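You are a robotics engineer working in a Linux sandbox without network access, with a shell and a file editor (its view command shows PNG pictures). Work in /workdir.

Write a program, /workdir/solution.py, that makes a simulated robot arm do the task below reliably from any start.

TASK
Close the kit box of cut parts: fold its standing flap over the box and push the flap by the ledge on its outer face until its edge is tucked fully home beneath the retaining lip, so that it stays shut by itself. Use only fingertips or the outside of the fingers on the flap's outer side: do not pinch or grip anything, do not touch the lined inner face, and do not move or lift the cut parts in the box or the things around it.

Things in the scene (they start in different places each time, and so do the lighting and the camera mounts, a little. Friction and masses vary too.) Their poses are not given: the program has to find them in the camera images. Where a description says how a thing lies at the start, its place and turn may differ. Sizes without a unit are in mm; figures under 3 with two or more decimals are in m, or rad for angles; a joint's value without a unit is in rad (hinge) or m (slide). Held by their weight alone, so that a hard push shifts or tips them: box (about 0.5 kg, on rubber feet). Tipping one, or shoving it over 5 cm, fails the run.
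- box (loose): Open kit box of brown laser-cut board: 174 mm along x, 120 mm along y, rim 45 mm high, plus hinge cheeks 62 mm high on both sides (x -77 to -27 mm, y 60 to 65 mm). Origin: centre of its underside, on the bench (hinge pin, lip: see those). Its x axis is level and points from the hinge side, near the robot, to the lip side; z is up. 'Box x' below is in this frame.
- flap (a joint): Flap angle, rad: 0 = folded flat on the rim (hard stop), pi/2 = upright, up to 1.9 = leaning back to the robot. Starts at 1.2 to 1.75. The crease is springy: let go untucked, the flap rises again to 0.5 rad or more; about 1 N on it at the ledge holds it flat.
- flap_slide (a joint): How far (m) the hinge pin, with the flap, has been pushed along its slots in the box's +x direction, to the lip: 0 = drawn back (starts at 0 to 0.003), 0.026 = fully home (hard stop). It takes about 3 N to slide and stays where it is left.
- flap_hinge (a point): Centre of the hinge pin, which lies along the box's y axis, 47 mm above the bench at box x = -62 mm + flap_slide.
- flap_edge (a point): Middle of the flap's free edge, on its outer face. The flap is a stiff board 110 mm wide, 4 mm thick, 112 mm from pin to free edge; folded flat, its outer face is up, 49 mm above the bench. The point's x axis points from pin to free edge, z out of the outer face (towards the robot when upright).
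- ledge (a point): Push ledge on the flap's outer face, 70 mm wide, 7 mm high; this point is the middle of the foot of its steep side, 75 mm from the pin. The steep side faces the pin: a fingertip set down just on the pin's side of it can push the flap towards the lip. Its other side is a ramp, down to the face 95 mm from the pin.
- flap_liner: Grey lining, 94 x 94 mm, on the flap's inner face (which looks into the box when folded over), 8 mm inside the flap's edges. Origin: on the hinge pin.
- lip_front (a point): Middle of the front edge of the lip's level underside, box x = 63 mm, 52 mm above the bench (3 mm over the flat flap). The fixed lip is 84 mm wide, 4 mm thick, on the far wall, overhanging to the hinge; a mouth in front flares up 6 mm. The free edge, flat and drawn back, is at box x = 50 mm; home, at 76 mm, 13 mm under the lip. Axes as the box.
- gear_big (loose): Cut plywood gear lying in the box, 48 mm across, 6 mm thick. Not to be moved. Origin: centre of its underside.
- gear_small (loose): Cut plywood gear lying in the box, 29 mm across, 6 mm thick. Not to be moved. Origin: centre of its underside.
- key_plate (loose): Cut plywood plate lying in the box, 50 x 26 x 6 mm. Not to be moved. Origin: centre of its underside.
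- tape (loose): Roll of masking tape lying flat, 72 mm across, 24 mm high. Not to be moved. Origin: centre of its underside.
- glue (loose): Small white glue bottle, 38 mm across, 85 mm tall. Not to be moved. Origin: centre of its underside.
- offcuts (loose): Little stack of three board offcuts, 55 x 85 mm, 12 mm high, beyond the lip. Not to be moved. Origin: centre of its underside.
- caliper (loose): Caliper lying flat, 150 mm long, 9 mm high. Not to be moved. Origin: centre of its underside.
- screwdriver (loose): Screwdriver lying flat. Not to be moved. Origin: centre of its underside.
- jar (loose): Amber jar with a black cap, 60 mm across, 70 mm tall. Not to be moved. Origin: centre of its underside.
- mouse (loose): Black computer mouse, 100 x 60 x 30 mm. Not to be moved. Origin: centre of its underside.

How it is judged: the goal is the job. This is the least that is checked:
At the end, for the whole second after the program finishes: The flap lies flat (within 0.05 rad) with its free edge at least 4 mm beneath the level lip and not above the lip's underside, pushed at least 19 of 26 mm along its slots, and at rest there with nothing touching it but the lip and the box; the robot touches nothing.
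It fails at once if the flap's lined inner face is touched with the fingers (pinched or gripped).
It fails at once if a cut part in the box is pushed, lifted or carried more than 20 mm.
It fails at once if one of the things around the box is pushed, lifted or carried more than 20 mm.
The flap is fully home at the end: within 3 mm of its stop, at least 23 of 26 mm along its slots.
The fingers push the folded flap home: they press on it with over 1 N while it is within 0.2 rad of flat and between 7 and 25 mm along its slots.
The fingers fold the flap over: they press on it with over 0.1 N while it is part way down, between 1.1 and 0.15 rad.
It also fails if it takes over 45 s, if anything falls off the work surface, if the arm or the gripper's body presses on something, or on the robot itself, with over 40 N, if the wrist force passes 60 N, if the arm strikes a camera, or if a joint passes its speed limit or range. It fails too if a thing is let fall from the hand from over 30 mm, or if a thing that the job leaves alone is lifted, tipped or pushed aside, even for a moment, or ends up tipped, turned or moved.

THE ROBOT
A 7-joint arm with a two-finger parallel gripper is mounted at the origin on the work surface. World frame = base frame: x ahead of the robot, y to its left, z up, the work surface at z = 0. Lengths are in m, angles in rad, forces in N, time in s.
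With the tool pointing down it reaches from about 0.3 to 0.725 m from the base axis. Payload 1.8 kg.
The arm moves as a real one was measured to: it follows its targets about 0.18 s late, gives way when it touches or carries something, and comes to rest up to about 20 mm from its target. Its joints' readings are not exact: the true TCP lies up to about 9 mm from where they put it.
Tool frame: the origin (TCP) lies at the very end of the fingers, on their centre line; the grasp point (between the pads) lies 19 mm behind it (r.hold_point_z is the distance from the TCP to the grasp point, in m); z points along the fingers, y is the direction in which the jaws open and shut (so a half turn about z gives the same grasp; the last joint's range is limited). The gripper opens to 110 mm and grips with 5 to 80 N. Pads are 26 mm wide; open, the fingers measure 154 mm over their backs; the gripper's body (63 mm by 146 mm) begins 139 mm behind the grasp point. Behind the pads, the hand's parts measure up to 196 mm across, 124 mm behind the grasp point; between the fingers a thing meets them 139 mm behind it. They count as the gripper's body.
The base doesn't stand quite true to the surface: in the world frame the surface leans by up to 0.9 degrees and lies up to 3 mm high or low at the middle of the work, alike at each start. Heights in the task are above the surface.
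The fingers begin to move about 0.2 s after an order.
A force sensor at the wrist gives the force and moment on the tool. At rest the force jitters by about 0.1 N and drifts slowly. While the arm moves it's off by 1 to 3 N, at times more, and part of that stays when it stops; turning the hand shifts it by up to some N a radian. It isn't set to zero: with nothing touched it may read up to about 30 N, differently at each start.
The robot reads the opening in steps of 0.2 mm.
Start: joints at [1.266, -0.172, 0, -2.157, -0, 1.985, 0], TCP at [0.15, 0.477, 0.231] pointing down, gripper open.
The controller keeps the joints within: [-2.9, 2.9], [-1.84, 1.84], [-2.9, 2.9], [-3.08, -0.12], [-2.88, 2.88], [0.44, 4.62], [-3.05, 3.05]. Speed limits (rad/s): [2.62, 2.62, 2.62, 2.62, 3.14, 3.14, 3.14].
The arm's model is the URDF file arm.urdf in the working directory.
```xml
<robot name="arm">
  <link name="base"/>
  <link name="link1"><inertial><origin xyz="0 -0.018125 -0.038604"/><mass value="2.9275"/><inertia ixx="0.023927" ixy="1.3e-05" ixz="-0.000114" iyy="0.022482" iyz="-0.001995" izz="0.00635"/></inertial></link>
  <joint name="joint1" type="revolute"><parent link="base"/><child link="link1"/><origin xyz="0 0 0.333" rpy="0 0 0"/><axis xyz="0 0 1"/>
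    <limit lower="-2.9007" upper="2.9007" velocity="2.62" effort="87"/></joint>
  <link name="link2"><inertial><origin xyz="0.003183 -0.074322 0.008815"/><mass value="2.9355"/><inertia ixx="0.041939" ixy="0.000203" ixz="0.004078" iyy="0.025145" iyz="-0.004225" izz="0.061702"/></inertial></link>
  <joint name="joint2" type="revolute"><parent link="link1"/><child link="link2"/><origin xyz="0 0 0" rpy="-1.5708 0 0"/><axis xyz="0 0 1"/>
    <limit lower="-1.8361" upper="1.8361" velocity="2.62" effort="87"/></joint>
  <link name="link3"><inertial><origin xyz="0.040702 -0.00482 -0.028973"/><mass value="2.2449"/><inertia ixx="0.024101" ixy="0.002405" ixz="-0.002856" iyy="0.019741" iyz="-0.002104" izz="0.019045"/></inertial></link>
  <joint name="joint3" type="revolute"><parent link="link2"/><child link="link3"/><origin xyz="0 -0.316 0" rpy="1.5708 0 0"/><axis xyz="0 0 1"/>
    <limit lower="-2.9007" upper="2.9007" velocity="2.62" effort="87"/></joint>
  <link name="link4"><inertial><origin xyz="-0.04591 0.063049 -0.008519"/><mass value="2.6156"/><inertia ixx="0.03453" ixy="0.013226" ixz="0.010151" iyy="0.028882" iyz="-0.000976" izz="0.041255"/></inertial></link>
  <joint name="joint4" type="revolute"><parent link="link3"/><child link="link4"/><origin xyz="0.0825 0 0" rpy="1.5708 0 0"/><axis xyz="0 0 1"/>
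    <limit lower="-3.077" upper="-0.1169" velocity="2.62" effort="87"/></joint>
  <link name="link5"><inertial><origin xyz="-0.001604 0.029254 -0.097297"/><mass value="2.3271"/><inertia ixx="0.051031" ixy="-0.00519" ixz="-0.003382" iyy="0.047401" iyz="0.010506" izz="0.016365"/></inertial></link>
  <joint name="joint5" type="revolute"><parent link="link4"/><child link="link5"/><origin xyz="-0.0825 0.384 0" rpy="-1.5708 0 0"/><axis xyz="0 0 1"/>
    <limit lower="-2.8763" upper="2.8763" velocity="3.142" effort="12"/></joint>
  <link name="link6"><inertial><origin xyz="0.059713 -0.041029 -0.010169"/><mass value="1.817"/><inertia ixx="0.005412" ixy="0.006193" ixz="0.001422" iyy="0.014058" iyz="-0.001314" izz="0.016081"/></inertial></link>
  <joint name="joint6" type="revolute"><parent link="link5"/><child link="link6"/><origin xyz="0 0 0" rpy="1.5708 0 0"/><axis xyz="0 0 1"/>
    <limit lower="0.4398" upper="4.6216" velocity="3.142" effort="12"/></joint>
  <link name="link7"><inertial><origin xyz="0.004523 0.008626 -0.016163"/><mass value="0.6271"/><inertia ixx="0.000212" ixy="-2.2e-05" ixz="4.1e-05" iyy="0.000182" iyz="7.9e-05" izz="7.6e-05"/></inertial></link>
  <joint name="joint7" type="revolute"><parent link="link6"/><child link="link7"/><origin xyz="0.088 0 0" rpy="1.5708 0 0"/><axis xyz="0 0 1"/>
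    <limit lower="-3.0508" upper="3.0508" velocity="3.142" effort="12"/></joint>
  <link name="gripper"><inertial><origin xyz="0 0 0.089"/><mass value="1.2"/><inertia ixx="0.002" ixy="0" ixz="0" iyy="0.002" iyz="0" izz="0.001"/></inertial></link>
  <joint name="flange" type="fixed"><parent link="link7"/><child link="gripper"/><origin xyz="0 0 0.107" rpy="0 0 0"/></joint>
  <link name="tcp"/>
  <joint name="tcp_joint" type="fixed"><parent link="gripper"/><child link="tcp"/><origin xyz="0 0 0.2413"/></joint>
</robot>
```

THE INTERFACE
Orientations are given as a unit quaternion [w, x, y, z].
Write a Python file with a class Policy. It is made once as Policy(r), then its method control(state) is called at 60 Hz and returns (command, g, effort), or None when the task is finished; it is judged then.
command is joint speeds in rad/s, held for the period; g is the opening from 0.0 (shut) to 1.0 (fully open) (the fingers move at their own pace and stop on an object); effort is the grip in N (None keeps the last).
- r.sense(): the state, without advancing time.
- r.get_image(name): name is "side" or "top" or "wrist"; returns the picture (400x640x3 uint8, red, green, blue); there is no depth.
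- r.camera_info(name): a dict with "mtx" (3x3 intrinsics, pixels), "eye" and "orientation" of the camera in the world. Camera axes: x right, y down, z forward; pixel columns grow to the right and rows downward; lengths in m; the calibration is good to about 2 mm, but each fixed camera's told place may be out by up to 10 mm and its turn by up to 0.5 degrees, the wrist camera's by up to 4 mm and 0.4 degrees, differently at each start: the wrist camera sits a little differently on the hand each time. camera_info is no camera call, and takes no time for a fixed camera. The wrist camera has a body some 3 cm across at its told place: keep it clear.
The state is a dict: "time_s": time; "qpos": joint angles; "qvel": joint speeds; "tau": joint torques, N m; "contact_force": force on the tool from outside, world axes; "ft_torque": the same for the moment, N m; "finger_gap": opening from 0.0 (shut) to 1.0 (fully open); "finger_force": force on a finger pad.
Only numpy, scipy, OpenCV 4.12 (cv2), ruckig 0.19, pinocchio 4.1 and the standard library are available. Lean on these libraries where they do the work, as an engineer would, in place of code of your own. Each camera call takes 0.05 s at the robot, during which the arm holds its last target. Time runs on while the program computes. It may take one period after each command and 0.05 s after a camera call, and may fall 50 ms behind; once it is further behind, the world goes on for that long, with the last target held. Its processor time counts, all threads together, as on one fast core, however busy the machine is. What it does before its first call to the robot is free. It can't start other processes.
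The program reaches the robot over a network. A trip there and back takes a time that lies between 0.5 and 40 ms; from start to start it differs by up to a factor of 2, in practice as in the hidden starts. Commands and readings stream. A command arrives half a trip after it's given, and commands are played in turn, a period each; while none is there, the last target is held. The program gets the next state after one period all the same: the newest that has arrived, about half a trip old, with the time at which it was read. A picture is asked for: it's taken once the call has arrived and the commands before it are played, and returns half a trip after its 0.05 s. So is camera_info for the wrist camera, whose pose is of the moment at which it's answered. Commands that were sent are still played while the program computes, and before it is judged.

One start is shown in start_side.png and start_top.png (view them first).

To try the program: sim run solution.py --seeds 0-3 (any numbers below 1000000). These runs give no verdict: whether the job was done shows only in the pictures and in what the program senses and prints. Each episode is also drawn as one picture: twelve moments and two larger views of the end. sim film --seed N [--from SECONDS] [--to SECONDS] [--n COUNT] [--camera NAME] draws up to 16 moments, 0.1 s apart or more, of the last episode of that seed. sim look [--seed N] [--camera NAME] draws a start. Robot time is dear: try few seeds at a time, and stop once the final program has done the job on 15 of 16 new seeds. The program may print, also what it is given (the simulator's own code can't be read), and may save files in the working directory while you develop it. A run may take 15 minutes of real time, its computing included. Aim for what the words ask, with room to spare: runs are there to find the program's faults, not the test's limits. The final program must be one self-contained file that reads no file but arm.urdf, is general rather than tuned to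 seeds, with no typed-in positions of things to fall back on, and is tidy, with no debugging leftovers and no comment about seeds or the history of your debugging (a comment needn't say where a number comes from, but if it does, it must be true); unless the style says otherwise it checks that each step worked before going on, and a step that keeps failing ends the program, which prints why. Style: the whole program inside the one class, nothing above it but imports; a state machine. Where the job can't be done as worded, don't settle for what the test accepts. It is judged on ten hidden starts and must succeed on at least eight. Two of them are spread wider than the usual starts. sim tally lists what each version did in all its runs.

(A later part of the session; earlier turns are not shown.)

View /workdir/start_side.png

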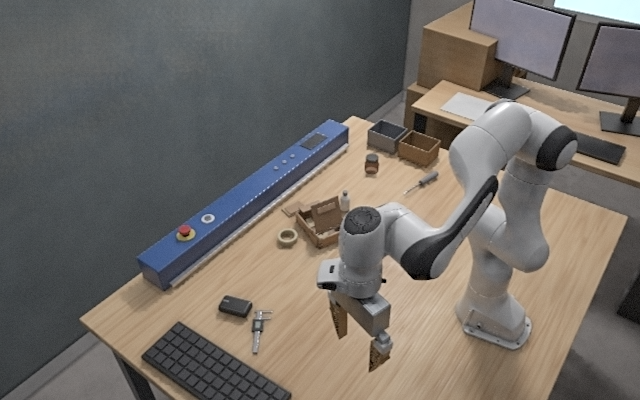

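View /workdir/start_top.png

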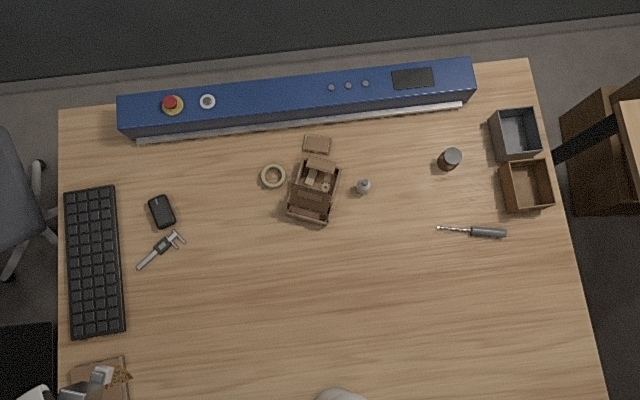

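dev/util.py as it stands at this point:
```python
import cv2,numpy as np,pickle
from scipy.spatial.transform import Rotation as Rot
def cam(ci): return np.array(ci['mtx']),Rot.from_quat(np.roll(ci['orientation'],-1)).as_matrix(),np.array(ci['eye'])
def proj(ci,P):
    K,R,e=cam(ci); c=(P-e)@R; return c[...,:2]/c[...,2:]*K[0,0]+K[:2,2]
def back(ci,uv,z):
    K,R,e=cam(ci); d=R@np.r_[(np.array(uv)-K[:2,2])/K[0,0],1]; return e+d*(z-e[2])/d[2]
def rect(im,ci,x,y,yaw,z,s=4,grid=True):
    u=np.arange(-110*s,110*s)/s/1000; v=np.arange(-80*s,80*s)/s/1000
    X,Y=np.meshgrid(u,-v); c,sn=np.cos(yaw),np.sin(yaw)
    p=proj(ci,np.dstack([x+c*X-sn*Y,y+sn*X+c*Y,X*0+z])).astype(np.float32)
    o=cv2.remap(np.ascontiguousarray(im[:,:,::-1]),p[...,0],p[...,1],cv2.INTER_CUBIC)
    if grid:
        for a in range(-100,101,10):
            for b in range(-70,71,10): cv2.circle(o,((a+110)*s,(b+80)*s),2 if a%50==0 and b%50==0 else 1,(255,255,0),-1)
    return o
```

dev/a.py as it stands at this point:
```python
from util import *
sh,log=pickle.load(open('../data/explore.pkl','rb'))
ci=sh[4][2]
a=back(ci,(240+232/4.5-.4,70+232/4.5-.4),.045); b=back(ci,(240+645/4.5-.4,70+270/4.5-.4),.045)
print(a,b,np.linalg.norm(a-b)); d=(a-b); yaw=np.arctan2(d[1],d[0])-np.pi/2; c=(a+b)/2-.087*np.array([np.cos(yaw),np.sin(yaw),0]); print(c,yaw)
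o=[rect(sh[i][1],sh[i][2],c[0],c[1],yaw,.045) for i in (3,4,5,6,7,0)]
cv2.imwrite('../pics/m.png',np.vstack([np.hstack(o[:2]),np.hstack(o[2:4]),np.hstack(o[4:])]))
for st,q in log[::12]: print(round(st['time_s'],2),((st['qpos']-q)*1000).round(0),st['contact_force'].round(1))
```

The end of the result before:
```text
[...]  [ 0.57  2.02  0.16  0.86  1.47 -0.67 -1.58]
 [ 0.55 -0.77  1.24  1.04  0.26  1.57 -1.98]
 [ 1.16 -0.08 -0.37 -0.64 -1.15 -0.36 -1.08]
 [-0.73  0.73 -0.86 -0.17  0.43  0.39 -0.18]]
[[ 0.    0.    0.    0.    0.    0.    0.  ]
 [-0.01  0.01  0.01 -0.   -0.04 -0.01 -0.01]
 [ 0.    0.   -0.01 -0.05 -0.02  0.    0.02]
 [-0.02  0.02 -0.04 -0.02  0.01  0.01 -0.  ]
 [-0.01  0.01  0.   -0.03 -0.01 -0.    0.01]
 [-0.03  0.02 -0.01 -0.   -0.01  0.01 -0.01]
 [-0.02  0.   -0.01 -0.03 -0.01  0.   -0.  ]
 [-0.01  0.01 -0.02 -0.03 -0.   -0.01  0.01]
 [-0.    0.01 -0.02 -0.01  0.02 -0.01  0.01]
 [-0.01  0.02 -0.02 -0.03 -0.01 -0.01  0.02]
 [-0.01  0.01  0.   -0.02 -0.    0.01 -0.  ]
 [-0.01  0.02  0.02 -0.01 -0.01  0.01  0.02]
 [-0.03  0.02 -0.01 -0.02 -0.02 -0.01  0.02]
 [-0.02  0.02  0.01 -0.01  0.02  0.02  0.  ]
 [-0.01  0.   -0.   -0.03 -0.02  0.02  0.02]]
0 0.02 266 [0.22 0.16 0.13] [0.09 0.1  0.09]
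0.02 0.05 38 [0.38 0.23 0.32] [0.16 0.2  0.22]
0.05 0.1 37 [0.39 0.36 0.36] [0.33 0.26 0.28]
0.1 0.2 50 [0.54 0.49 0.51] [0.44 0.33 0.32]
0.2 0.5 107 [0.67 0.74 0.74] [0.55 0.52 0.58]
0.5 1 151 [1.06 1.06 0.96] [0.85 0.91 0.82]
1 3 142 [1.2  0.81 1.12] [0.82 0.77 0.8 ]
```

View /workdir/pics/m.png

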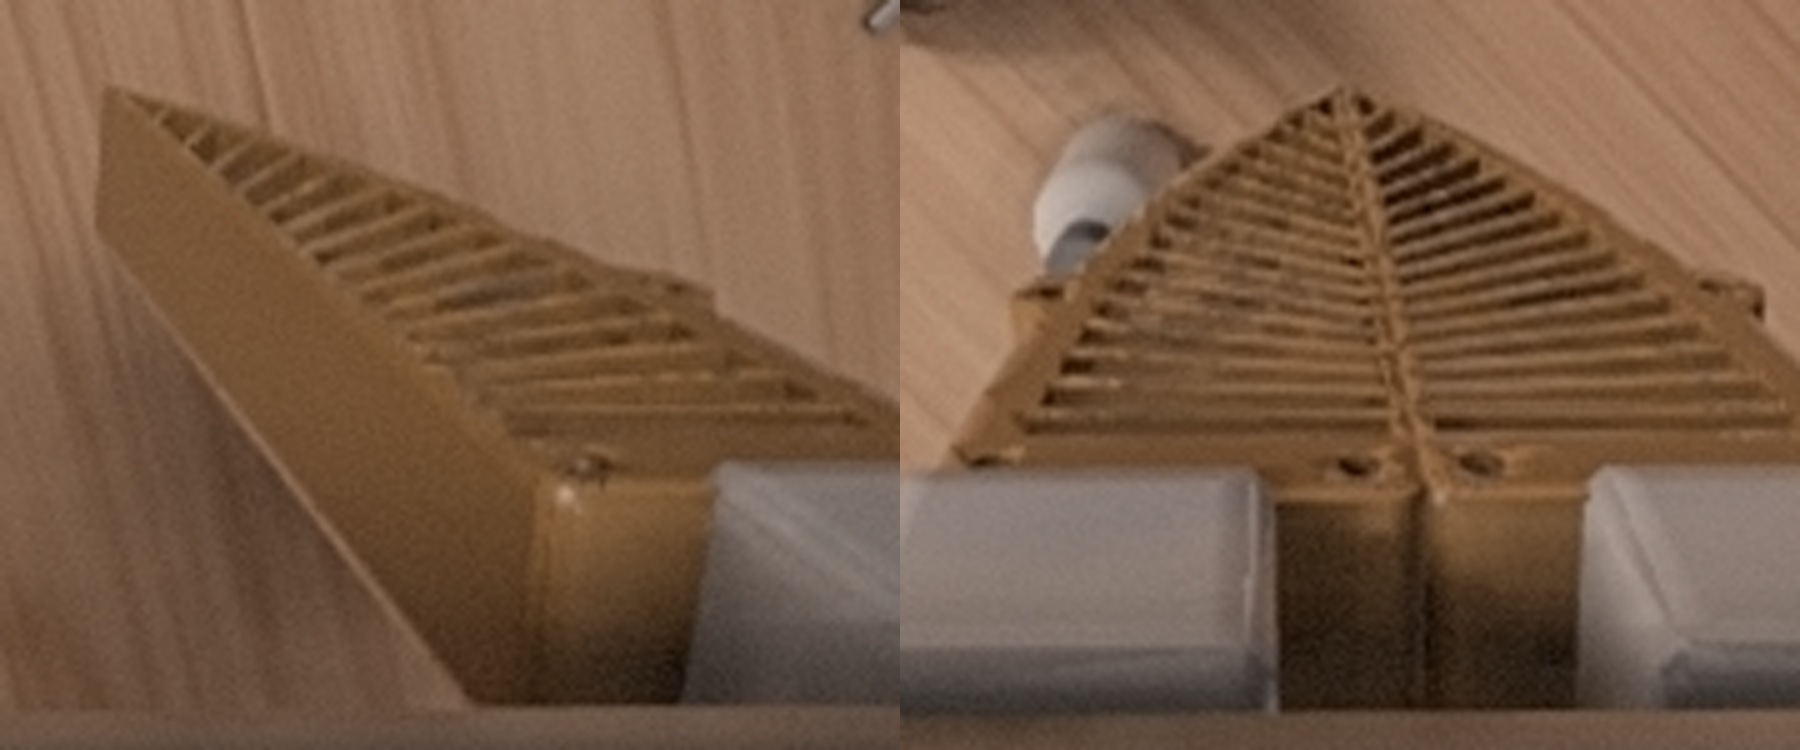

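```bash
cd /workdir/dev; cat > c.py <<'E'
from util import *
import pinocchio as pin
from scipy.signal import savgol_filter as sg
np.set_printoptions(precision=2,suppress=True,linewidth=160)
sh,log=pickle.load(open('../data/explore.pkl','rb'))
m=pin.buildModelFromUrdf('../arm.urdf'); d=m.createData(); f=m.getFrameId('tcp')
t=np.array([s['time_s'] for s,_ in log]); q=np.array([s['qpos'] for s,_ in log]); v=np.array([s['qvel'] for s,_ in log]); tau=np.array([s['tau'] for s,_ in log]); qt=np.array([x for _,x in log])
g=np.array([pin.computeGeneralizedGravity(m,d,x).copy() for x in q]); u=tau-g
for fr in ('gripper','tcp'):
 J=np.array([pin.computeFrameJacobian(m,d,x,m.getFrameId(fr),pin.LOCAL_WORLD_ALIGNED).copy() for x in q])
 for dl in range(0,6):
  e=np.roll(qt,dl,0)-q; A=[];b=[]
  for i in range(10,len(q)):
    L=J[i,:3].T@J[i,:3]; W=J[i,3:].T@J[i,3:]
    A.append(np.c_[np.diag(e[i]),L@e[i],W@e[i],-np.diag(v[i]),-L@v[i],-W@v[i],np.eye(7)]); b.append(u[i])
  A=np.vstack(A); b=np.concatenate(b); c=np.linalg.lstsq(A,b,rcond=None)[0]; print(fr,dl,np.std(A@c-b).round(3),c)
a=sg(v,11,2,deriv=1,delta=1/60,axis=0)
res=tau-np.array([pin.rnea(m,d,*x).copy() for x in zip(q,v,a)])
for j in range(7):
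    k=np.abs(v[:,j])>.01
    A=np.c_[np.sign(v[:,j]),v[:,j],a[:,j],v[:,j]*0+1][k]; c=np.linalg.lstsq(A,res[k,j],rcond=None)[0]; print(j,k.sum(),c,np.std(A@c-res[k,j]))
E
python3 c.py
```

```text
gripper 0 0.272 [ 25.62  19.03  17.36  12.32  36.23  26.     7.7  238.35   5.49   5.48   4.44  10.57   3.64   5.75   4.28   1.19  37.61   1.36  -0.07  -0.64   0.16   0.34
   0.01   0.06   0.06]
gripper 1 0.229 [ 30.22  20.63  21.87  14.65  37.57  27.37   8.61 267.54   7.11   5.89   4.79  10.71   4.06   5.61   4.22   1.3   38.71   1.55  -0.07  -0.56   0.12   0.32
   0.01   0.06   0.06]
gripper 2 0.18 [ 34.74  22.51  27.23  17.25  38.22  28.08   9.43 300.31   8.93   6.14   5.19  10.44   4.48   5.27   3.97   1.36  39.43   1.72  -0.07  -0.47   0.06   0.3
   0.01   0.06   0.06]
gripper 3 0.127 [ 38.66  24.78  33.42  20.03  38.17  28.07  10.01 336.01  10.85   6.14   5.64   9.5    4.84   4.77   3.54   1.35  39.53   1.85  -0.08  -0.37   0.     0.29
   0.01   0.06   0.06]
gripper 4 0.074 [ 41.44  27.53  40.33  22.83  37.47  27.44  10.23 372.9   12.75   5.85   6.13   7.61   5.11   4.13   2.99   1.27  38.68   1.9   -0.09  -0.26  -0.07   0.27
   0.01   0.05   0.06]
gripper 5 0.047 [ 42.73  30.84  47.68  25.39  36.25  26.36  10.   408.01  14.52   5.27   6.63   4.5    5.24   3.41   2.38   1.12  36.52   1.88  -0.11  -0.16  -0.14   0.26
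   0.01   0.04   0.06]
tcp 0 0.31 [ 49.36  33.33  39.46  10.31  35.85  25.2   12.36 148.44  -2.7    9.7    7.04 -31.57   2.81   6.23   3.76   2.15  23.7   -0.39   0.02  -0.8   -0.     0.51
   0.04   0.14   0.02]
tcp 1 0.291 [ 57.38  37.03  42.85  12.65  37.82  25.86  13.99 155.05  -2.63  10.31   7.52 -33.47   3.25   6.22   3.5    2.29  22.59  -0.34   0.04  -0.75  -0.03   0.52
   0.04   0.15   0.01]
tcp 2 0.278 [ 65.    41.24  46.41  15.48  39.21  26.02  15.53 160.61  -2.38  10.59   8.02 -35.43   3.73   6.01   3.11   2.36  21.09  -0.26   0.06  -0.69  -0.07   0.54
   0.03   0.15   0.01]
tcp 3 0.271 [ 71.3   46.    50.06  18.75  39.94  25.71  16.83 164.86  -1.95  10.42   8.52 -37.43   4.2    5.61   2.62   2.34  19.2   -0.16   0.07  -0.63  -0.1    0.56
   0.03   0.15   0.01]
tcp 4 0.274 [ 75.46  51.3   53.69  22.31  40.    25.06  17.73 167.59  -1.32   9.77   8.98 -39.46   4.62   5.04   2.1    2.21  16.97  -0.05   0.08  -0.57  -0.13   0.58
   0.02   0.15   0.  ]
tcp 5 0.287 [ 77.02  57.    57.16  25.84  39.47  24.19  18.13 168.83  -0.54   8.68   9.36 -41.53   4.9    4.34   1.57   1.99  14.47   0.07   0.07  -0.5   -0.17   0.6
   0.01   0.15   0.  ]
0 438 [ 0.86 -0.66  0.04 -0.19] 0.11068947798965552
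1 422 [ 1.   -0.17  0.13 -1.14] 0.15628784428566161
2 72 [ 0.59 -2.25 -0.    0.16] 0.023086391768161255
3 437 [ 0.78 -0.07  0.19  0.85] 0.10402167336531264
4 215 [ 0.93 -0.22 -0.    0.17] 0.036800801837846654
5 389 [ 0.78 -0.22 -0.08 -0.04] 0.12282470374401826
6 350 [ 0.33 -0.04  0.03 -0.  ] 0.006427654491663932
```

```bash
cd /workdir; mkdir -p data/looks; time (for s in $(seq 0 47); do p=$(sim look --seed $s --camera top | awk '{print $2}'); mv $p data/looks/top_$s.png; done); sim tally
cat > dev/coarse.py <<'E'
from util import *
import time,glob
sh,log=pickle.load(open('../data/explore.pkl','rb')); ci=sh[0][2]
E=[((-10,s*54,45),(78,s*54,45),(0,s,0)) for s in (1,-1)]+[((59,s*42,56),(79,s*42,56),(0,-s,0)) for s in (1,-1)]+[((81,s*45,45),(81,s*52,45),(1,0,0)) for s in (1,-1)]+[((57,-40,58),(57,40,58),(1,0,0)),((-81,-50,45),(-81,50,45),(-1,0,0))]
P=[];N=[]
for a,b,n in E:
    k=int(np.linalg.norm(np.subtract(a,b))/2.5)+1; P.append(np.linspace(a,b,k)/1000); N.append(np.tile(n,(k,1)))
P=np.vstack(P);N=np.vstack(N).astype(float)
c=.0025; xs=np.arange(.2,.9,c); ys=np.arange(-.55,.55,c); X,Y=np.meshgrid(xs,ys)
out=[]
for s in range(48):
    im=cv2.imread(f'../data/looks/top_{s}.png'); t=time.process_time()
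    L=np.log(cv2.cvtColor(im,cv2.COLOR_BGR2GRAY).astype(np.float32)+10)
    p=proj(ci,np.dstack([X,Y,X*0+.047])).astype(np.float32); m=cv2.GaussianBlur(cv2.remap(L,p[...,0],p[...,1],cv2.INTER_LINEAR),(0,0),.8)
    gx,gy=cv2.Sobel(m,-1,1,0)/8,cv2.Sobel(m,-1,0,1)/8; w=1/np.sqrt(gx**2+gy**2+.06**2); gx*=w; gy*=w
    H=44; h,wd=m.shape; best=np.full((h-2*H,wd-2*H),-1.); by=best.copy()
    for yaw in np.radians(np.arange(-75,76,3)):
        R=Rot.from_euler('z',yaw).as_matrix(); ij=np.rint((P@R.T)[:,:2]/c).astype(int)+H; n=N@R.T
        k=np.zeros((2,2*H+1,2*H+1),np.float32); np.add.at(k[0],(ij[:,1],ij[:,0]),n[:,0]); np.add.at(k[1],(ij[:,1],ij[:,0]),n[:,1])
        sc=(cv2.matchTemplate(gx,k[0],cv2.TM_CCORR)+cv2.matchTemplate(gy,k[1],cv2.TM_CCORR))/len(P)
        by[sc>best]=yaw; best=np.maximum(best,sc)
    i,j=np.unravel_index(best.argmax(),best.shape); b=best.copy(); b[max(0,i-10):i+10,max(0,j-10):j+10]=0; b2=best.copy(); b2[max(0,i-40):i+40,max(0,j-40):j+40]=0
    print(s,round(xs[j+H],3),round(ys[i+H],3),round(np.degrees(by[i,j])),best.max().round(2),b.max().round(2),b2.max().round(2),round(time.process_time()-t,2))
    out.append(rect(im[:,:,::-1],ci,xs[j+H],ys[i+H],by[i,j],.047,1,False))
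cv2.imwrite('../pics/m.png',np.vstack([np.hstack(out[i:i+8]) for i in range(0,48,8)]))
E
cd dev; python3 coarse.py
```

View /workdir/pics/m.png

```text
version 1, dev/explore.py: 1 runs, on seeds 0; peak wrist force 2 N, highest fall 0 mm, largest shift of a thing to be left alone 0 mm
The program as it stands hasn't run.
0 0.513 -0.075 -27 0.83 0.51 0.34 0.15
1 0.623 0.185 27 0.81 0.45 0.37 0.15
2 0.553 0.035 -18 0.71 0.47 0.47 0.14
3 0.56 -0.183 0 0.66 0.47 0.38 0.14
4 0.63 0.052 -30 0.75 0.53 0.4 0.13
5 0.575 0.185 -9 0.68 0.59 0.46 0.13
6 0.63 0.027 -12 0.82 0.48 0.36 0.13
7 0.59 0.105 -21 0.58 0.47 0.45 0.15
8 0.57 0.145 12 0.85 0.51 0.42 0.13
9 0.558 -0.14 15 0.67 0.48 0.36 0.13
10 0.58 -0.013 -24 0.82 0.42 0.33 0.13
11 0.545 0.025 -33 0.69 0.44 0.32 0.14
12 0.518 0.057 -18 0.67 0.45 0.41 0.14
13 0.57 0.095 -15 0.65 0.47 0.36 0.14
14 0.56 -0.138 18 0.59 0.47 0.45 0.14
15 0.543 0.007 -27 0.53 0.38 0.37 0.14
16 0.59 0.017 -15 0.75 0.48 0.41 0.14
17 0.618 -0.038 -12 0.71 0.41 0.41 0.14
18 0.565 0.002 -27 0.89 0.52 0.33 0.15
19 0.628 0.102 -27 0.81 0.51 0.38 0.15
20 0.528 -0.113 0 0.72 0.46 0.46 0.14
21 0.62 -0.003 -15 0.56 0.47 0.35 0.13
22 0.6 -0.083 0 0.67 0.52 0.41 0.13
23 0.593 -0.0 -24 0.6 0.49 0.49 0.14
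24 0.47 -0.14 -3 0.77 0.43 0.39 0.14
25 0.628 -0.055 -6 0.64 0.46 0.37 0.13
26 0.585 -0.075 9 0.8 0.5 0.36 0.13
27 0.678 0.017 -12 0.55 0.46 0.46 0.15
28 0.575 0.057 6 0.63 0.46 0.38 0.14
29 0.54 -0.095 -15 0.71 0.46 0.39 0.13
30 0.528 -0.045 3 0.78 0.42 0.4 0.13
31 0.5 -0.14 3 0.71 0.51 0.44 0.13
32 0.59 -0.013 -12 0.72 0.42 0.37 0.14
33 0.665 -0.01 -18 0.78 0.5 0.42 0.14
34 0.508 0.122 12 0.74 0.47 0.38 0.13
35 0.483 -0.015 24 0.86 0.55 0.29 0.12
36 0.57 -0.005 -6 0.69 0.47 0.47 0.13
37 0.503 0.07 12 0.76 0.41 0.36 0.13
38 0.54 -0.165 3 0.63 0.49 0.43 0.13
39 0.543 0.057 -9 0.56 0.45 0.43 0.13
40 0.59 0.002 -27 0.76 0.57 0.38 0.14
41 0.59 0.172 18 0.61 0.54 0.45 0.13
42 0.548 -0.123 6 0.63 0.48 0.4 0.12
43 0.58 -0.108 15 0.69 0.44 0.35 0.12
44 0.605 -0.09 24 0.65 0.54 0.44 0.13
45 0.58 -0.043 12 0.79 0.48 0.41 0.13
46 0.555 -0.223 6 0.8 0.45 0.41 0.12
47 0.635 0.067 -24 0.7 0.49 0.43 0.13

real	1m6.298s
user	0m1.412s
sys	0m0.418s
```

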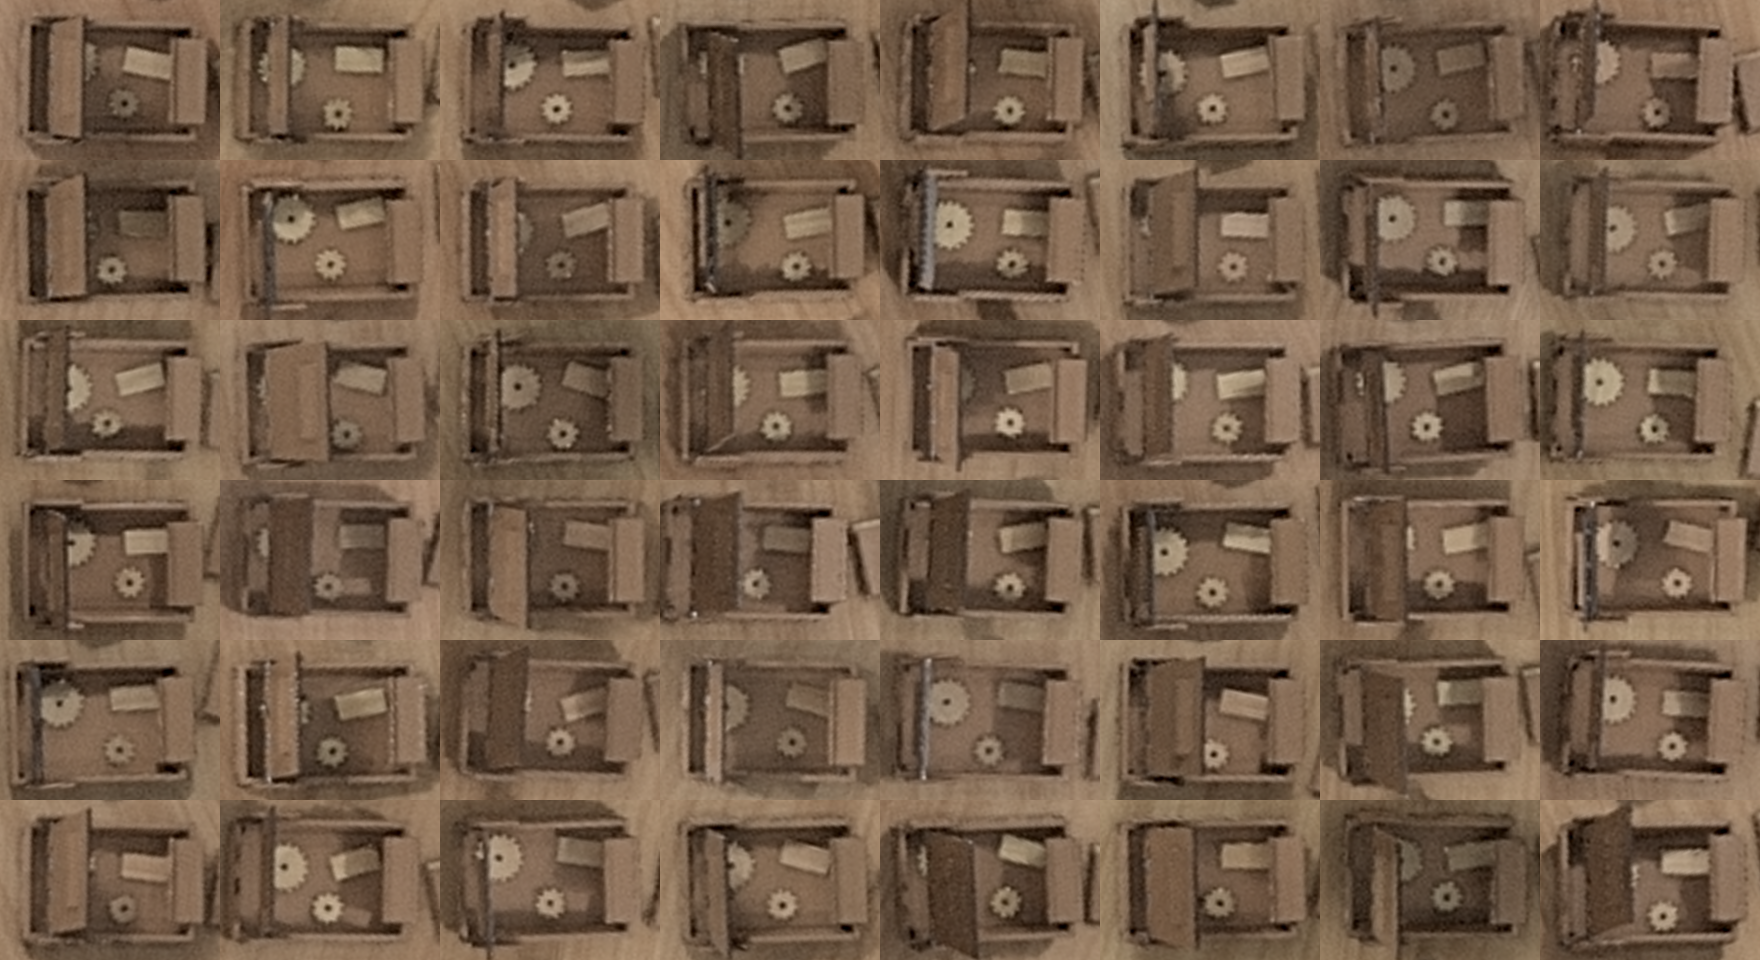

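```bash
cd /workdir; cat > solution.py <<'E'
from collections import deque

import cv2
import numpy as np
import pinocchio as pin
import ruckig
from scipy.optimize import least_squares
from scipy.spatial.transform import Rotation


class Policy:
    DT = 1 / 60

    PIN_X, PIN_Z = -0.062, 0.047
    FACE = 0.002
    LEDGE_R = 0.075
    TRAVEL = 0.026
    TIP_HALF = 0.013
    FOLD_R = 0.066
    VIEW = (-0.085, 0.0, 0.215)

    SIDE_EDGES = [((-15, 54, 45), (78, 54, 45), (0, 1, 0)), ((-15, -54, 45), (78, -54, 45), (0, -1, 0))]
    LIP_EDGES = [((60, 42, 56), (79, 42, 56), (0, -1, 0)), ((60, -42, 56), (79, -42, 56), (0, 1, 0)),
                 ((81, 46, 45), (81, 52, 45), (1, 0, 0)), ((81, -46, 45), (81, -52, 45), (1, 0, 0)),
                 ((57, -40, 58), (57, 40, 58), (1, 0, 0))]
    REAR_EDGES = [((-81, -50, 45), (-81, 50, 45), (-1, 0, 0))]

    JOINT_STIFFNESS = np.diag([40., 30, 50, 25, 35, 25, 10])
    FLANGE_STIFFNESS = np.diag([400., 400, 400, 15, 15, 15])
    JOINT_FRICTION = np.array([0.7, 0.9, 0.5, 0.7, 0.8, 0.7, 0.3])
    LEAD, DELAY_TICKS = 0.12, 5
    KP, KI, KF = 0.5, 4.0, 0.006

    def __init__(self, r):
        self.r = r
        self.model = pin.buildModelFromUrdf("arm.urdf")
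        self.data = self.model.createData()
        self.tcp_id = self.model.getFrameId("tcp")
        self.flange_id = self.model.getFrameId("gripper")
        self.open_edges = self.sample_edges(self.SIDE_EDGES + self.LIP_EDGES + self.REAR_EDGES)

        self.sensed = r.sense()
        self.q_ref = np.array(self.sensed["qpos"])
        self.q_sent = self.q_ref.copy()
        self.tcp = self.fk(self.q_ref)
        heading = self.tcp.rotation[:, 0]
        self.goal = np.r_[self.tcp.translation, np.arctan2(heading[1], heading[0])]
        self.q_ref = self.ik(self.q_ref, 10)
        self.past_goals = deque([self.goal_pose()], self.DELAY_TICKS)
        self.trim = np.zeros(6)
        self.push_offset = np.zeros(7)
        self.press = None
        self.forces = deque(maxlen=8)
        self.force_zero = np.zeros(3)
        self.box = np.zeros(4)
        self.state = "find_box"
        self.step = self.find_box()

    def control(self, state):
        self.sensed = state
        self.tcp = self.fk(np.array(state["qpos"]))
        self.forces.append(state["contact_force"])
        while True:
            try:
                next(self.step)
                return self.servo(), 0.0, 20.0
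            except StopIteration as finished:
                self.state = finished.value
                print(f"{state['time_s']:5.1f} s: {self.state}")
                if self.state == "done":
                    return None
                self.step = getattr(self, self.state)()

    # ---- states
    def find_box(self):
        view = self.photo("top")
        self.box, score = self.search(view, np.array([0.55, 0, 0, 0]), (0.28, 0.42), 0.0025, np.arange(-75, 76, 3))
        print(self.box, score)
        yield
        return "survey"

    def survey(self):
        yield from self.move(self.VIEW, 0.45)
        yield from self.wait(0.5)
        view = self.photo("wrist")
        self.box, score = self.search(view, self.box, (0.04, 0.04), 0.001, np.arange(-9, 10, 1.5))
        print(self.box, score)
        self.box, seen = self.refine(view, self.box, self.open_edges)
        print(self.box, seen)
        return "approach"

    def approach(self):
        yield from self.move((-0.115, 0, 0.19), 0.15)
        yield from self.move((-0.115, 0, self.PIN_Z + self.FOLD_R), 0.15)
        yield from self.tare()
        self.photo("wrist")
        return "fold"

    def fold(self):
        angles = np.linspace(np.pi / 2, 0.22, 40)
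        arc = [(self.PIN_X + self.FOLD_R * np.cos(a) - self.FACE * np.sin(a), 0,
                self.PIN_Z + self.FOLD_R * np.sin(a) + self.FACE * np.cos(a)) for a in angles]
        yield from self.follow(arc, 0.05)
        yield from self.wait(0.4)
        print(self.tip(), self.force())
        self.photo("wrist")
        return "flatten"

    def flatten(self):
        x = self.PIN_X + self.FOLD_R - 0.001
        yield from self.move((x, 0, 0.035), 0.012, lambda: self.force()[2] > 3.0)
        self.press = 3.0
        self.goal[2] = self.tcp.translation[2]
        yield from self.wait(0.6)
        print(self.tip(), self.force())
        self.photo("wrist")
        return "push"

    def push(self):
        z = self.tip()[2]
        yield from self.move((0.047, 0, z), 0.010, lambda: self.force()[0] < -7.5)
        print(self.tip(), self.force())
        yield from self.wait(0.3)
        self.photo("wrist")
        return "release"

    def release(self):
        x, y, z = self.tip()
        self.press = None
        yield from self.move((x - 0.008, 0, z + 0.02), 0.04)
        yield from self.move((-0.085, 0, 0.13), 0.15)
        yield from self.wait(0.5)
        self.photo("wrist")
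        yield from self.move((-0.11, 0, 0.13), 0.15)
        yield from self.wait(0.5)
        self.photo("wrist")
        return "done"

    # ---- motion
    def wait(self, seconds):
        for _ in range(round(seconds / self.DT)):
            yield

    def tare(self):
        yield from self.wait(0.5)
        self.force_zero = np.mean(self.forces, axis=0)

    def force(self):
        return (np.mean(self.forces, axis=0) - self.force_zero) @ self.turn(self.box[3])

    def tip(self):
        corner = self.tcp.act(np.array([self.TIP_HALF, 0, 0]))
        return (corner - self.box[:3]) @ self.turn(self.box[3])

    def move(self, point, speed, until=None):
        return self.follow([point], speed, until)

    def follow(self, points, speed, until=None):
        tcp = self.to_world(self.box, np.array(points) - (self.TIP_HALF, 0, 0))
        path = np.vstack([self.goal, np.c_[tcp, np.full(len(tcp), self.box[3])]])
        along = np.r_[0, np.cumsum(np.linalg.norm(np.diff(path, axis=0) * (1, 1, 1, 0.2), axis=1) + 1e-9)]
        limits, profile = ruckig.InputParameter(1), ruckig.Trajectory(1)
        limits.target_position = [along[-1]]
        limits.max_velocity, limits.max_acceleration, limits.max_jerk = [speed], [min(4 * speed, 0.8)], [3.0]
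        ruckig.Ruckig(1).calculate(limits, profile)
        for t in np.arange(self.DT, profile.duration + self.DT, self.DT):
            if until and until():
                return True
            s = profile.at_time(min(t, profile.duration))[0][0]
            self.goal = np.array([np.interp(s, along, axis) for axis in path.T])
            yield
        return False

    def servo(self):
        q = self.ik(self.q_ref, 2)
        speed, self.q_ref = (q - self.q_ref) / self.DT, q
        due = self.past_goals[0]
        self.past_goals.append(self.goal_pose())
        error = np.clip(self.pose_error(due, self.tcp), -0.02, 0.02)
        rate = self.KI * error
        if self.press is not None:
            error[2], rate[2] = 0, self.KF * (self.force()[2] - self.press)
        self.trim = np.clip(self.trim + rate * self.DT, -0.08, 0.08)
        flange = self.jacobian(q, self.flange_id)
        stiffness = self.JOINT_STIFFNESS + flange.T @ self.FLANGE_STIFFNESS @ flange
        friction = np.linalg.solve(stiffness, self.JOINT_FRICTION * np.tanh(speed / 0.005))
        self.push_offset += 0.25 * (friction - self.push_offset)
        correction = np.linalg.pinv(self.jacobian(q, self.tcp_id)) @ (self.trim + self.KP * error)
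        command = np.clip((q + self.LEAD * speed + self.push_offset + correction - self.q_sent) / self.DT, -2, 2)
        self.q_sent = self.q_sent + command * self.DT
        return command

    # ---- kinematics
    @staticmethod
    def turn(yaw):
        return pin.rpy.rpyToMatrix(0.0, 0.0, float(yaw))

    def to_world(self, box, points):
        return points @ self.turn(box[3]).T + box[:3]

    def goal_pose(self):
        return pin.SE3(pin.rpy.rpyToMatrix(np.pi, 0.0, self.goal[3]), self.goal[:3].copy())

    @staticmethod
    def pose_error(wanted, actual):
        return np.r_[wanted.translation - actual.translation, pin.log3(wanted.rotation @ actual.rotation.T)]

    def fk(self, q):
        pin.framesForwardKinematics(self.model, self.data, q)
        return self.data.oMf[self.tcp_id].copy()

    def jacobian(self, q, frame):
        return pin.computeFrameJacobian(self.model, self.data, q, frame, pin.LOCAL_WORLD_ALIGNED)

    def ik(self, q, iterations):
        q, used, wanted = q.copy(), [0, 1, 3, 4, 5, 6], self.goal_pose()
        for _ in range(iterations):
            error = self.pose_error(wanted, self.fk(q))
            jac = self.jacobian(q, self.tcp_id)[:, used]
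            q[used] += jac.T @ np.linalg.solve(jac @ jac.T + 1e-4 * np.eye(6), error)
        return q

    # ---- vision
    def photo(self, camera):
        image, info = self.r.get_image(camera), self.r.camera_info(camera)
        grey = cv2.cvtColor(image, cv2.COLOR_RGB2GRAY).astype(np.float32)
        return {"shade": cv2.GaussianBlur(np.log(grey + 10), (0, 0), 0.6), "mtx": np.array(info["mtx"]),
                "eye": np.array(info["eye"]), "axes": Rotation.from_quat(np.roll(info["orientation"], -1)).as_matrix()}

    @staticmethod
    def project(view, points):
        rays = (points - view["eye"]) @ view["axes"] @ view["mtx"].T
        return rays[..., :2] / rays[..., 2:]

    def shade(self, view, points):
        pixels = self.project(view, points).astype(np.float32)
        return cv2.remap(view["shade"], pixels, None, cv2.INTER_LINEAR, borderMode=cv2.BORDER_REPLICATE)

    @staticmethod
    def sample_edges(edges):
        points, normals = [], []
        for start, end, normal in edges:
            count = int(np.linalg.norm(np.subtract(end, start)) / 2) + 1
            points.extend(np.linspace(start, end, count) / 1000)
            normals.extend([normal] * count)
        return np.array(points), np.array(normals, float)

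    def search(self, view, guess, reach, cell, turns_deg):
        points, normals = self.open_edges
        half = int(0.11 / cell)
        xs, ys = (guess[i] + cell * np.arange(-int(reach[i] / cell) - half, int(reach[i] / cell) + half + 1) for i in (0, 1))
        height = guess[2] + self.PIN_Z
        plan = self.shade(view, np.dstack([*np.meshgrid(xs, ys), np.full((len(ys), len(xs)), height)]))
        slope = np.dstack([cv2.Sobel(plan, -1, 1, 0), cv2.Sobel(plan, -1, 0, 1)]) / 8
        slope /= np.sqrt((slope ** 2).sum(axis=2, keepdims=True) + 0.05 ** 2)
        best = (guess, -1.0)
        for yaw in guess[3] + np.radians(turns_deg):
            cols, rows = np.rint((points @ self.turn(yaw).T)[:, :2] / cell).astype(int).T + half
            template = np.zeros((2 * half + 1, 2 * half + 1, 2), np.float32)
            np.add.at(template, (rows, cols), (normals @ self.turn(yaw).T)[:, :2] / len(points))
            _, score, _, (col, row) = cv2.minMaxLoc(cv2.matchTemplate(slope, template, cv2.TM_CCORR))
            if score > best[1]:
                best = (np.array([xs[col + half], ys[row + half], guess[2], yaw]), score)
        return best

    def refine(self, view, box, edges):
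        points, normals = edges
        prior = box
        for span in (0.005, 0.003, 0.002):
            offsets = np.linspace(-span, span, 41)
            probes = points[:, None] + offsets[:, None] * normals[:, None]
            rise = (self.shade(view, self.to_world(box, probes + 0.001 * normals[:, None]))
                    - self.shade(view, self.to_world(box, probes - 0.001 * normals[:, None])))
            peak = rise.argmax(axis=1)
            good = (rise.max(axis=1) > 0.08) & (peak > 0) & (peak < len(offsets) - 1)
            found = self.project(view, self.to_world(box, probes[np.arange(len(points)), peak]))
            across = (self.project(view, self.to_world(box, points + 0.001 * normals))
                      - self.project(view, self.to_world(box, points)))
            across /= (across ** 2).sum(axis=1, keepdims=True)

            def misfit(pose):
                mm = ((self.project(view, self.to_world(pose, points)) - found) * across).sum(axis=1)
                return np.r_[mm[good], (pose - prior) * (10, 10, 150, 1)]

            fit = least_squares(misfit, box, loss="soft_l1", f_scale=0.5, x_scale=(1, 1, 1, 10))
            box = fit.x
        return box, (np.abs(fit.fun[:-4]) < 1).sum() / len(points)
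E
cat > dev/armsim.py <<'E'
import sys,os; os.chdir('/workdir'); sys.path.insert(0,'.')
import numpy as np, pinocchio as pin, collections
from solution import Policy
np.set_printoptions(precision=1,suppress=True,linewidth=160)
def run(par,delay=4,fs=1.,box=(.52,-.08,0,-.47),verbose=False):
    m=pin.buildModelFromUrdf('arm.urdf'); d=m.createData(); fl=m.getFrameId('gripper'); tc=m.getFrameId('tcp')
    q=np.array([1.266,-.172,0,-2.157,0,1.985,0]); v=q*0; qt=q.copy(); rng=np.random.default_rng(0)
    class R:
        def sense(s): return dict(qpos=q.copy(),time_s=0)
    class P(Policy):
        def photo(s,c): pass
        def search(s,*a): return np.array(box),1
        def refine(s,*a): return np.array(box),1
    for k,x in par.items(): setattr(P,k,x)
    p=P(R()); buf=collections.deque([q.copy()]*delay); F=np.zeros(3); Rb=p.turn(box[3]); sl=0; out=[]; h=1/600
    fr=np.array([.8,1,.55,.8,.9,.78,.33])*fs; bias=np.array([.15,1.1,-.1,-.85,-.15,0,0]); ft=np.zeros(7)
    for i in range(2700):
        c=p.control(dict(qpos=q.copy(),time_s=i/60,contact_force=F+rng.normal(0,.3,3)))
        if c is None: break
        qt=qt+c[0]/60; buf.append(qt); u=buf.popleft()
        out.append((p.state,i/60,*(p.pose_error(p.past_goals[0],p.tcp)[:3]@Rb*1000),*(p.tip()*1000),*(F@Rb),sl*1000,np.abs(v).max(),np.degrees(np.linalg.norm(p.pose_error(p.past_goals[0],p.tcp)[3:]))))
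        M=pin.crba(m,d,q); M=np.triu(M)+np.triu(M,1).T+.1*np.eye(7); Mi=np.linalg.inv(M)
        J=pin.computeFrameJacobian(m,d,q,fl,pin.LOCAL_WORLD_ALIGNED); Jt=pin.computeFrameJacobian(m,d,q,tc,pin.LOCAL_WORLD_ALIGNED)[:3]
        K=p.JOINT_STIFFNESS+J.T@p.FLANGE_STIFFNESS@J; D=np.diag([4,6,5,5,3,2,1.])+J.T@np.diag([37,37,37,2,2,2.])@J
        t0=p.tip(); q0=q.copy()
        for k in range(10):
            t=t0+Jt@(q-q0)@Rb; f=np.zeros(3); tv=Jt@v@Rb
            if t[2]<.049 and t[0]>-.03: f[2]=max(0,(.049-t[2])*2e4-30*tv[2]); f[0]=-.4*f[2]*np.tanh(tv[0]/.002)
            if t[2]<.056 and t[0]>.013+sl:
                sl=min(.026,max(sl,t[0]-.013-3/2e4)); f[0]-=(t[0]-.013-sl)*2e4
            F=Rb@f
            w=v+h*Mi@(K@(u-q)-D@v+bias+Jt.T@F+ft); lim=fr*(1-.2*np.minimum(np.abs(v)/.3,1))
            for it in range(2):
                for j in range(7):
                    n=min(lim[j],max(-lim[j],ft[j]-w[j]/(h*Mi[j,j]))); w=w+h*Mi[:,j]*(n-ft[j]); ft[j]=n
            v=w; q=q+h*v
    if verbose:
        for o in out[::12]: print(o[0].ljust(9),np.array(o[1:]))
    return out
if __name__=='__main__': run({},verbose=True)
E
python3 dev/armsim.py
```

```text
[ 0.5 -0.1  0.  -0.5] 1
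  0.0 s: survey
[ 0.5 -0.1  0.  -0.5] 1
[ 0.5 -0.1  0.  -0.5] 1
  2.9 s: approach
  5.1 s: fold
[0.  0.  0.1] [0.3 0.1 0. ]
  8.6 s: flatten
[0. 0. 0.] [ 0.1 -0.1  0.9]
 10.7 s: push
[ 0. -0.  0.] [-7.5 -0.1  4. ]
 15.4 s: release
 19.3 s: done
find_box  [   0.     0.     0.     0.  -584.2  341.8  231.1    0.     0.     0.     0.     0.     0. ]
survey    [   0.2    0.8   -0.1    0.6 -584.1  341.3  230.5    0.     0.     0.     0.     0.     0.2]
survey    [   0.4    4.7   -3.5    3.9 -575.4  336.4  226.7    0.     0.     0.     0.     0.2    0.7]
survey    [   0.6    3.1   -6.4    3.7 -538.1  316.3  225.8    0.     0.     0.     0.     0.6    0.7]
survey    [   0.8    0.9   -3.7    0.  -478.2  275.9  227.7    0.     0.     0.     0.     0.8    0.7]
survey    [   1.     0.8    4.2   -1.9 -411.6  223.8  227.4    0.     0.     0.     0.     0.9    0.7]
survey    [   1.2    2.1    1.9   -2.3 -346.4  181.2  225.9    0.     0.     0.     0.     1.     1.1]
survey    [   1.4    3.5    0.6   -1.1 -281.6  137.   222.5    0.     0.     0.     0.     1.1    1.1]
survey    [   1.6    5.8    1.6   -0.7 -218.2   89.9  219.9    0.     0.     0.     0.     1.     1.2]
survey    [   1.8    3.9    0.     0.1 -155.2   48.   217.2    0.     0.     0.     0.     0.8    0.8]
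survey    [   2.     1.3   -1.8    2.8 -109.6   18.8  212.8    0.     0.     0.     0.     0.4    0.7]
survey    [  2.2   1.4  -6.    2.4 -89.6   8.4 212.6   0.    0.    0.    0.    0.1   0.7]
survey    [  2.4   2.1  -7.1   0.2 -87.1   7.1 214.7   0.    0.    0.    0.    0.    0.6]
survey    [  2.6   2.1  -6.2  -2.  -87.1   6.2 217.    0.    0.    0.    0.    0.1   0.3]
survey    [  2.8   3.1  -1.9  -1.8 -88.1   1.8 216.8   0.    0.    0.    0.    0.    0.3]
approach  [  3.    3.2  -0.4  -1.  -88.5   0.4 215.8   0.    0.    0.    0.    0.    0.4]
approach  [  3.2  -3.7  -0.4  -1.6 -89.3   0.4 210.    0.    0.    0.    0.    0.3   0.5]
approach  [   3.4   -0.3    0.6    2.3 -108.    -0.5  193.2    0.     0.     0.     0.     0.4    0.5]
approach  [   3.6    5.7    0.2    2.5 -120.6   -0.2  187.5    0.     0.     0.     0.     0.1    0.3]
approach  [   3.8    2.7   -1.1   -2.9 -117.7    1.1  191.8    0.     0.     0.     0.     0.     0.6]
approach  [   4.    -1.7   -2.    -8.9 -113.3    2.   181.9    0.     0.     0.     0.     0.4    0.5]
approach  [   4.2   -2.9   -1.8    0.5 -112.1    1.8  143.3    0.     0.     0.     0.     0.5    0.2]
approach  [   4.4    2.2    0.5    8.4 -117.3   -0.5  110.5    0.     0.     0.     0.     0.2    0.7]
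approach  [   4.6    0.9   -0.1    4.1 -115.9    0.1  108.8    0.     0.     0.     0.     0.     0.5]
approach  [   4.8   -3.5   -2.    -3.4 -111.5    1.9  116.5    0.     0.     0.     0.     0.1    0.6]
approach  [   5.    -2.3   -1.1   -5.  -112.7    1.2  118.1    0.     0.     0.     0.     0.     0.5]
fold      [   5.2   -0.3   -0.2   -3.7 -114.5    0.3  116.7    0.     0.     0.     0.     0.     0.2]
fold      [   5.4    4.4    3.1   -0.7 -114.    -3.1  113.6    0.     0.     0.     0.     0.1    0.3]
fold      [   5.6    3.2    3.7    0.  -102.8   -3.7  112.9    0.     0.     0.     0.     0.2    0.4]
fold      [  5.8   0.4   1.   -0.  -90.   -1.  113.    0.    0.    0.    0.    0.2   0.4]
fold      [  6.    2.1   0.7   0.4 -81.7  -0.7 112.6   0.    0.    0.    0.    0.1   0.4]
fold      [  6.2   2.4   1.4  -0.9 -71.9  -1.4 113.9   0.    0.    0.    0.    0.1   0.3]
fold      [  6.4   1.6   1.   -0.9 -61.2  -1.  113.9   0.    0.    0.    0.    0.2   0.2]
fold      [  6.6   0.2   0.2  -0.1 -49.9  -0.1 112.    0.    0.    0.    0.    0.2   0.2]
fold      [  6.8  -2.8  -0.7   1.3 -37.2   0.7 108.1   0.    0.    0.    0.    0.2   0.7]
fold      [  7.   -1.5  -0.1   0.6 -29.4   0.1 104.7   0.    0.    0.    0.    0.1   0.5]
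fold      [  7.2  -0.2   0.3  -0.9 -22.3  -0.3 100.8   0.    0.    0.    0.    0.2   0.2]
fold      [  7.4   1.4   1.   -0.8 -16.3  -1.   94.1   0.    0.    0.    0.    0.2   0.3]
fold      [ 7.6  0.2  0.7 -0.1 -8.7 -0.7 85.8  0.   0.   0.   0.   0.2  0.2]
fold      [ 7.8  0.4  0.8 -0.2 -3.6 -0.8 77.3  0.   0.   0.   0.   0.1  0.2]
fold      [ 8.  -0.   0.7 -0.8  0.6 -0.7 68.9  0.   0.   0.   0.   0.1  0.2]
fold      [ 8.2  0.1  0.7  1.9  1.8 -0.7 61.5  0.   0.   0.   0.   0.   0.2]
fold      [ 8.4  0.   0.2  1.9  2.  -0.3 61.4  0.   0.   0.   0.   0.   0.2]
fold      [ 8.6 -0.9 -0.2  0.1  2.8  0.2 63.3  0.   0.   0.   0.   0.   0.1]
flatten   [ 8.8 -1.2 -0.3 -1.   3.1  0.3 64.   0.   0.   0.   0.   0.   0.2]
flatten   [ 9.  -0.8 -0.3 -2.7  2.8  0.3 63.7  0.   0.   0.   0.   0.   0.2]
flatten   [ 9.2  1.3  0.4 -1.9  0.8 -0.4 60.4  0.   0.   0.   0.   0.   0.2]
flatten   [ 9.4  0.4 -0.   0.2  1.8 -0.  56.   0.   0.   0.   0.   0.1  0.1]
flatten   [ 9.6  0.3 -0.1  0.3  2.   0.1 53.4  0.   0.   0.   0.   0.   0.1]
flatten   [ 9.8 -0.1 -0.3 -1.   2.5  0.3 52.3  0.   0.   0.   0.   0.   0. ]
flatten   [10.   0.  -0.3 -0.6  2.4  0.3 49.6  0.   0.   0.   0.   0.   0. ]
flatten   [10.2 -0.2 -0.6 -0.4  2.8  0.6 49.1  0.   0.   0.   0.   0.   0.1]
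flatten   [10.4 -0.2 -0.6 -0.4  2.8  0.6 49.1  0.   0.   0.   0.   0.   0.1]
flatten   [10.6 -0.2 -0.6 -0.4  2.8  0.6 49.1  0.   0.   0.   0.   0.   0.1]
push      [10.8 -0.1 -0.6 -0.2  2.7  0.6 48.9  0.1 -0.   2.   0.   0.   0.1]
push      [11.   1.  -0.1 -0.   2.7  0.2 48.7 -1.6 -0.   5.2  0.   0.   0.2]
push      [11.2  2.1  1.1 -0.1  3.6 -1.  48.8 -1.6  0.   3.9  0.   0.   0.3]
push      [11.4  0.4  0.5 -0.1  7.3 -0.5 48.8 -1.3 -0.   3.2  0.   0.1  0.2]
push      [11.6 -0.2 -0.2 -0.1 10.   0.2 48.9 -1.2 -0.   3.   0.   0.   0.2]
push      [11.8  0.2 -0.  -0.1 11.5  0.  48.9 -1.1  0.   2.7  0.   0.   0.1]
push      [12.   0.7  0.1 -0.1 13.1 -0.1 48.8 -1.9  0.   4.   0.   0.   0.1]
push      [12.2  2.6  0.1 -0.1 13.1 -0.1 48.8 -2.7 -0.   3.3  0.   0.   0.3]
push      [12.4  4.4  0.2 -0.1 13.3 -0.2 48.8 -4.2  0.   4.   0.2  0.   0.5]
push      [12.6  4.4  0.3 -0.2 15.3 -0.3 48.8 -4.3 -0.   3.1  2.2  0.   0.5]
push      [12.8  1.9  0.2 -0.1 19.8 -0.3 48.8 -4.2 -0.   3.1  6.6  0.1  0.4]
push      [13.   1.  -0.1 -0.1 22.8  0.1 48.9 -4.2  0.   2.9  9.6  0.   0.3]
push      [13.2  0.9 -0.1 -0.1 24.8  0.1 48.9 -4.1  0.   2.7 11.7  0.   0.1]
push      [13.4  0.4 -0.  -0.  27.3  0.  48.9 -4.2  0.   2.9 14.2  0.   0.1]
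push      [13.6 -0.  -0.3 -0.  29.8  0.3 48.8 -4.2 -0.   3.1 16.6  0.   0.1]
push      [13.8 -0.4 -0.5  0.  32.1  0.5 48.8 -4.2 -0.   3.1 19.   0.   0.2]
push      [14.  -0.3 -0.3  0.  34.   0.3 48.9 -4.2 -0.   2.9 20.8  0.   0.1]
push      [14.2  0.1 -0.2  0.  35.7  0.2 48.8 -4.2  0.   3.1 22.5  0.   0. ]
push      [14.4  0.2 -0.3  0.  37.6  0.3 48.9 -4.2  0.   3.  24.4  0.   0. ]
push      [14.6  0.5 -0.1  0.1 39.2  0.1 48.8 -4.9  0.   4.  26.   0.   0.1]
push      [14.8  2.5  0.1 -0.  39.3 -0.1 48.8 -5.6  0.   3.2 26.   0.   0.3]
push      [15.   4.4  0.2 -0.  39.3 -0.2 48.8 -7.3 -0.   4.  26.   0.   0.5]
push      [15.2  6.1  0.6 -0.  39.4 -0.6 48.8 -9.3  0.   4.2 26.   0.   0.7]
push      [15.4  6.1  0.6 -0.  39.5 -0.6 48.8 -9.4 -0.   4.4 26.   0.   0.7]
release   [ 15.6   5.7   0.6   0.5  39.5  -0.6  48.8 -10.3   0.    3.7  26.    0.    0.7]
release   [15.8  2.3  0.6  4.8 39.5 -0.6 49.3 -9.8  0.   0.  26.   0.   0.7]
release   [16.  -2.3  0.5  4.7 39.5 -0.5 56.1 -9.3  0.   0.  26.   0.2  0.1]
release   [ 16.2 -18.4  -2.6  -8.6  51.2   2.6  76.    0.    0.    0.   26.    0.1   2.3]
release   [ 16.4 -11.7  -0.1  -6.9  43.2   0.1  76.1   0.    0.    0.   26.    0.2   2. ]
release   [16.6 -2.5  2.8  4.7 30.4 -2.8 66.1  0.   0.   0.  26.   0.   0.7]
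release   [ 16.8 -11.1  -2.9   7.9  19.3   2.9  73.2   0.    0.    0.   26.    0.4   0.7]
release   [ 17.   -2.9  -3.3  -0.2 -15.4   3.3  95.1   0.    0.    0.   26.    0.7   0.1]
release   [ 17.2   0.5  -0.   -3.8 -45.4   0.  112.8   0.    0.    0.   26.    0.5   0.4]
release   [ 17.4  -0.1   0.1   1.  -70.5  -0.1 121.4   0.    0.    0.   26.    0.3   0.2]
release   [ 17.6   1.9  -1.6  -1.3 -86.    1.6 130.9   0.    0.    0.   26.    0.2   0.2]
release   [ 17.8   1.7  -1.5  -3.  -86.7   1.5 133.1   0.    0.    0.   26.    0.    0.5]
release   [ 18.    3.2  -0.    1.5 -88.2  -0.  128.5   0.    0.    0.   26.    0.1   0.3]
release   [ 18.2   1.3   0.3   2.  -86.3  -0.3 128.    0.    0.    0.   26.    0.    0.3]
release   [ 18.4  -2.7  -0.2   0.6 -84.6   0.2 129.4   0.    0.    0.   26.    0.    0.1]
release   [ 18.6  -8.1   0.2   2.  -92.9  -0.2 127.9   0.    0.    0.   26.    0.2   0.3]
release   [  18.8    1.7   -0.6    1.1 -111.5    0.6  128.9    0.     0.     0.    26.     0.3    0.1]
release   [  19.     2.8   -0.9   -2.9 -112.8    0.9  133.     0.     0.     0.    26.     0.     0.6]
release   [  19.2    1.8   -0.    -1.1 -111.8    0.   131.1    0.     0.     0.    26.     0.1    0.3]
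```

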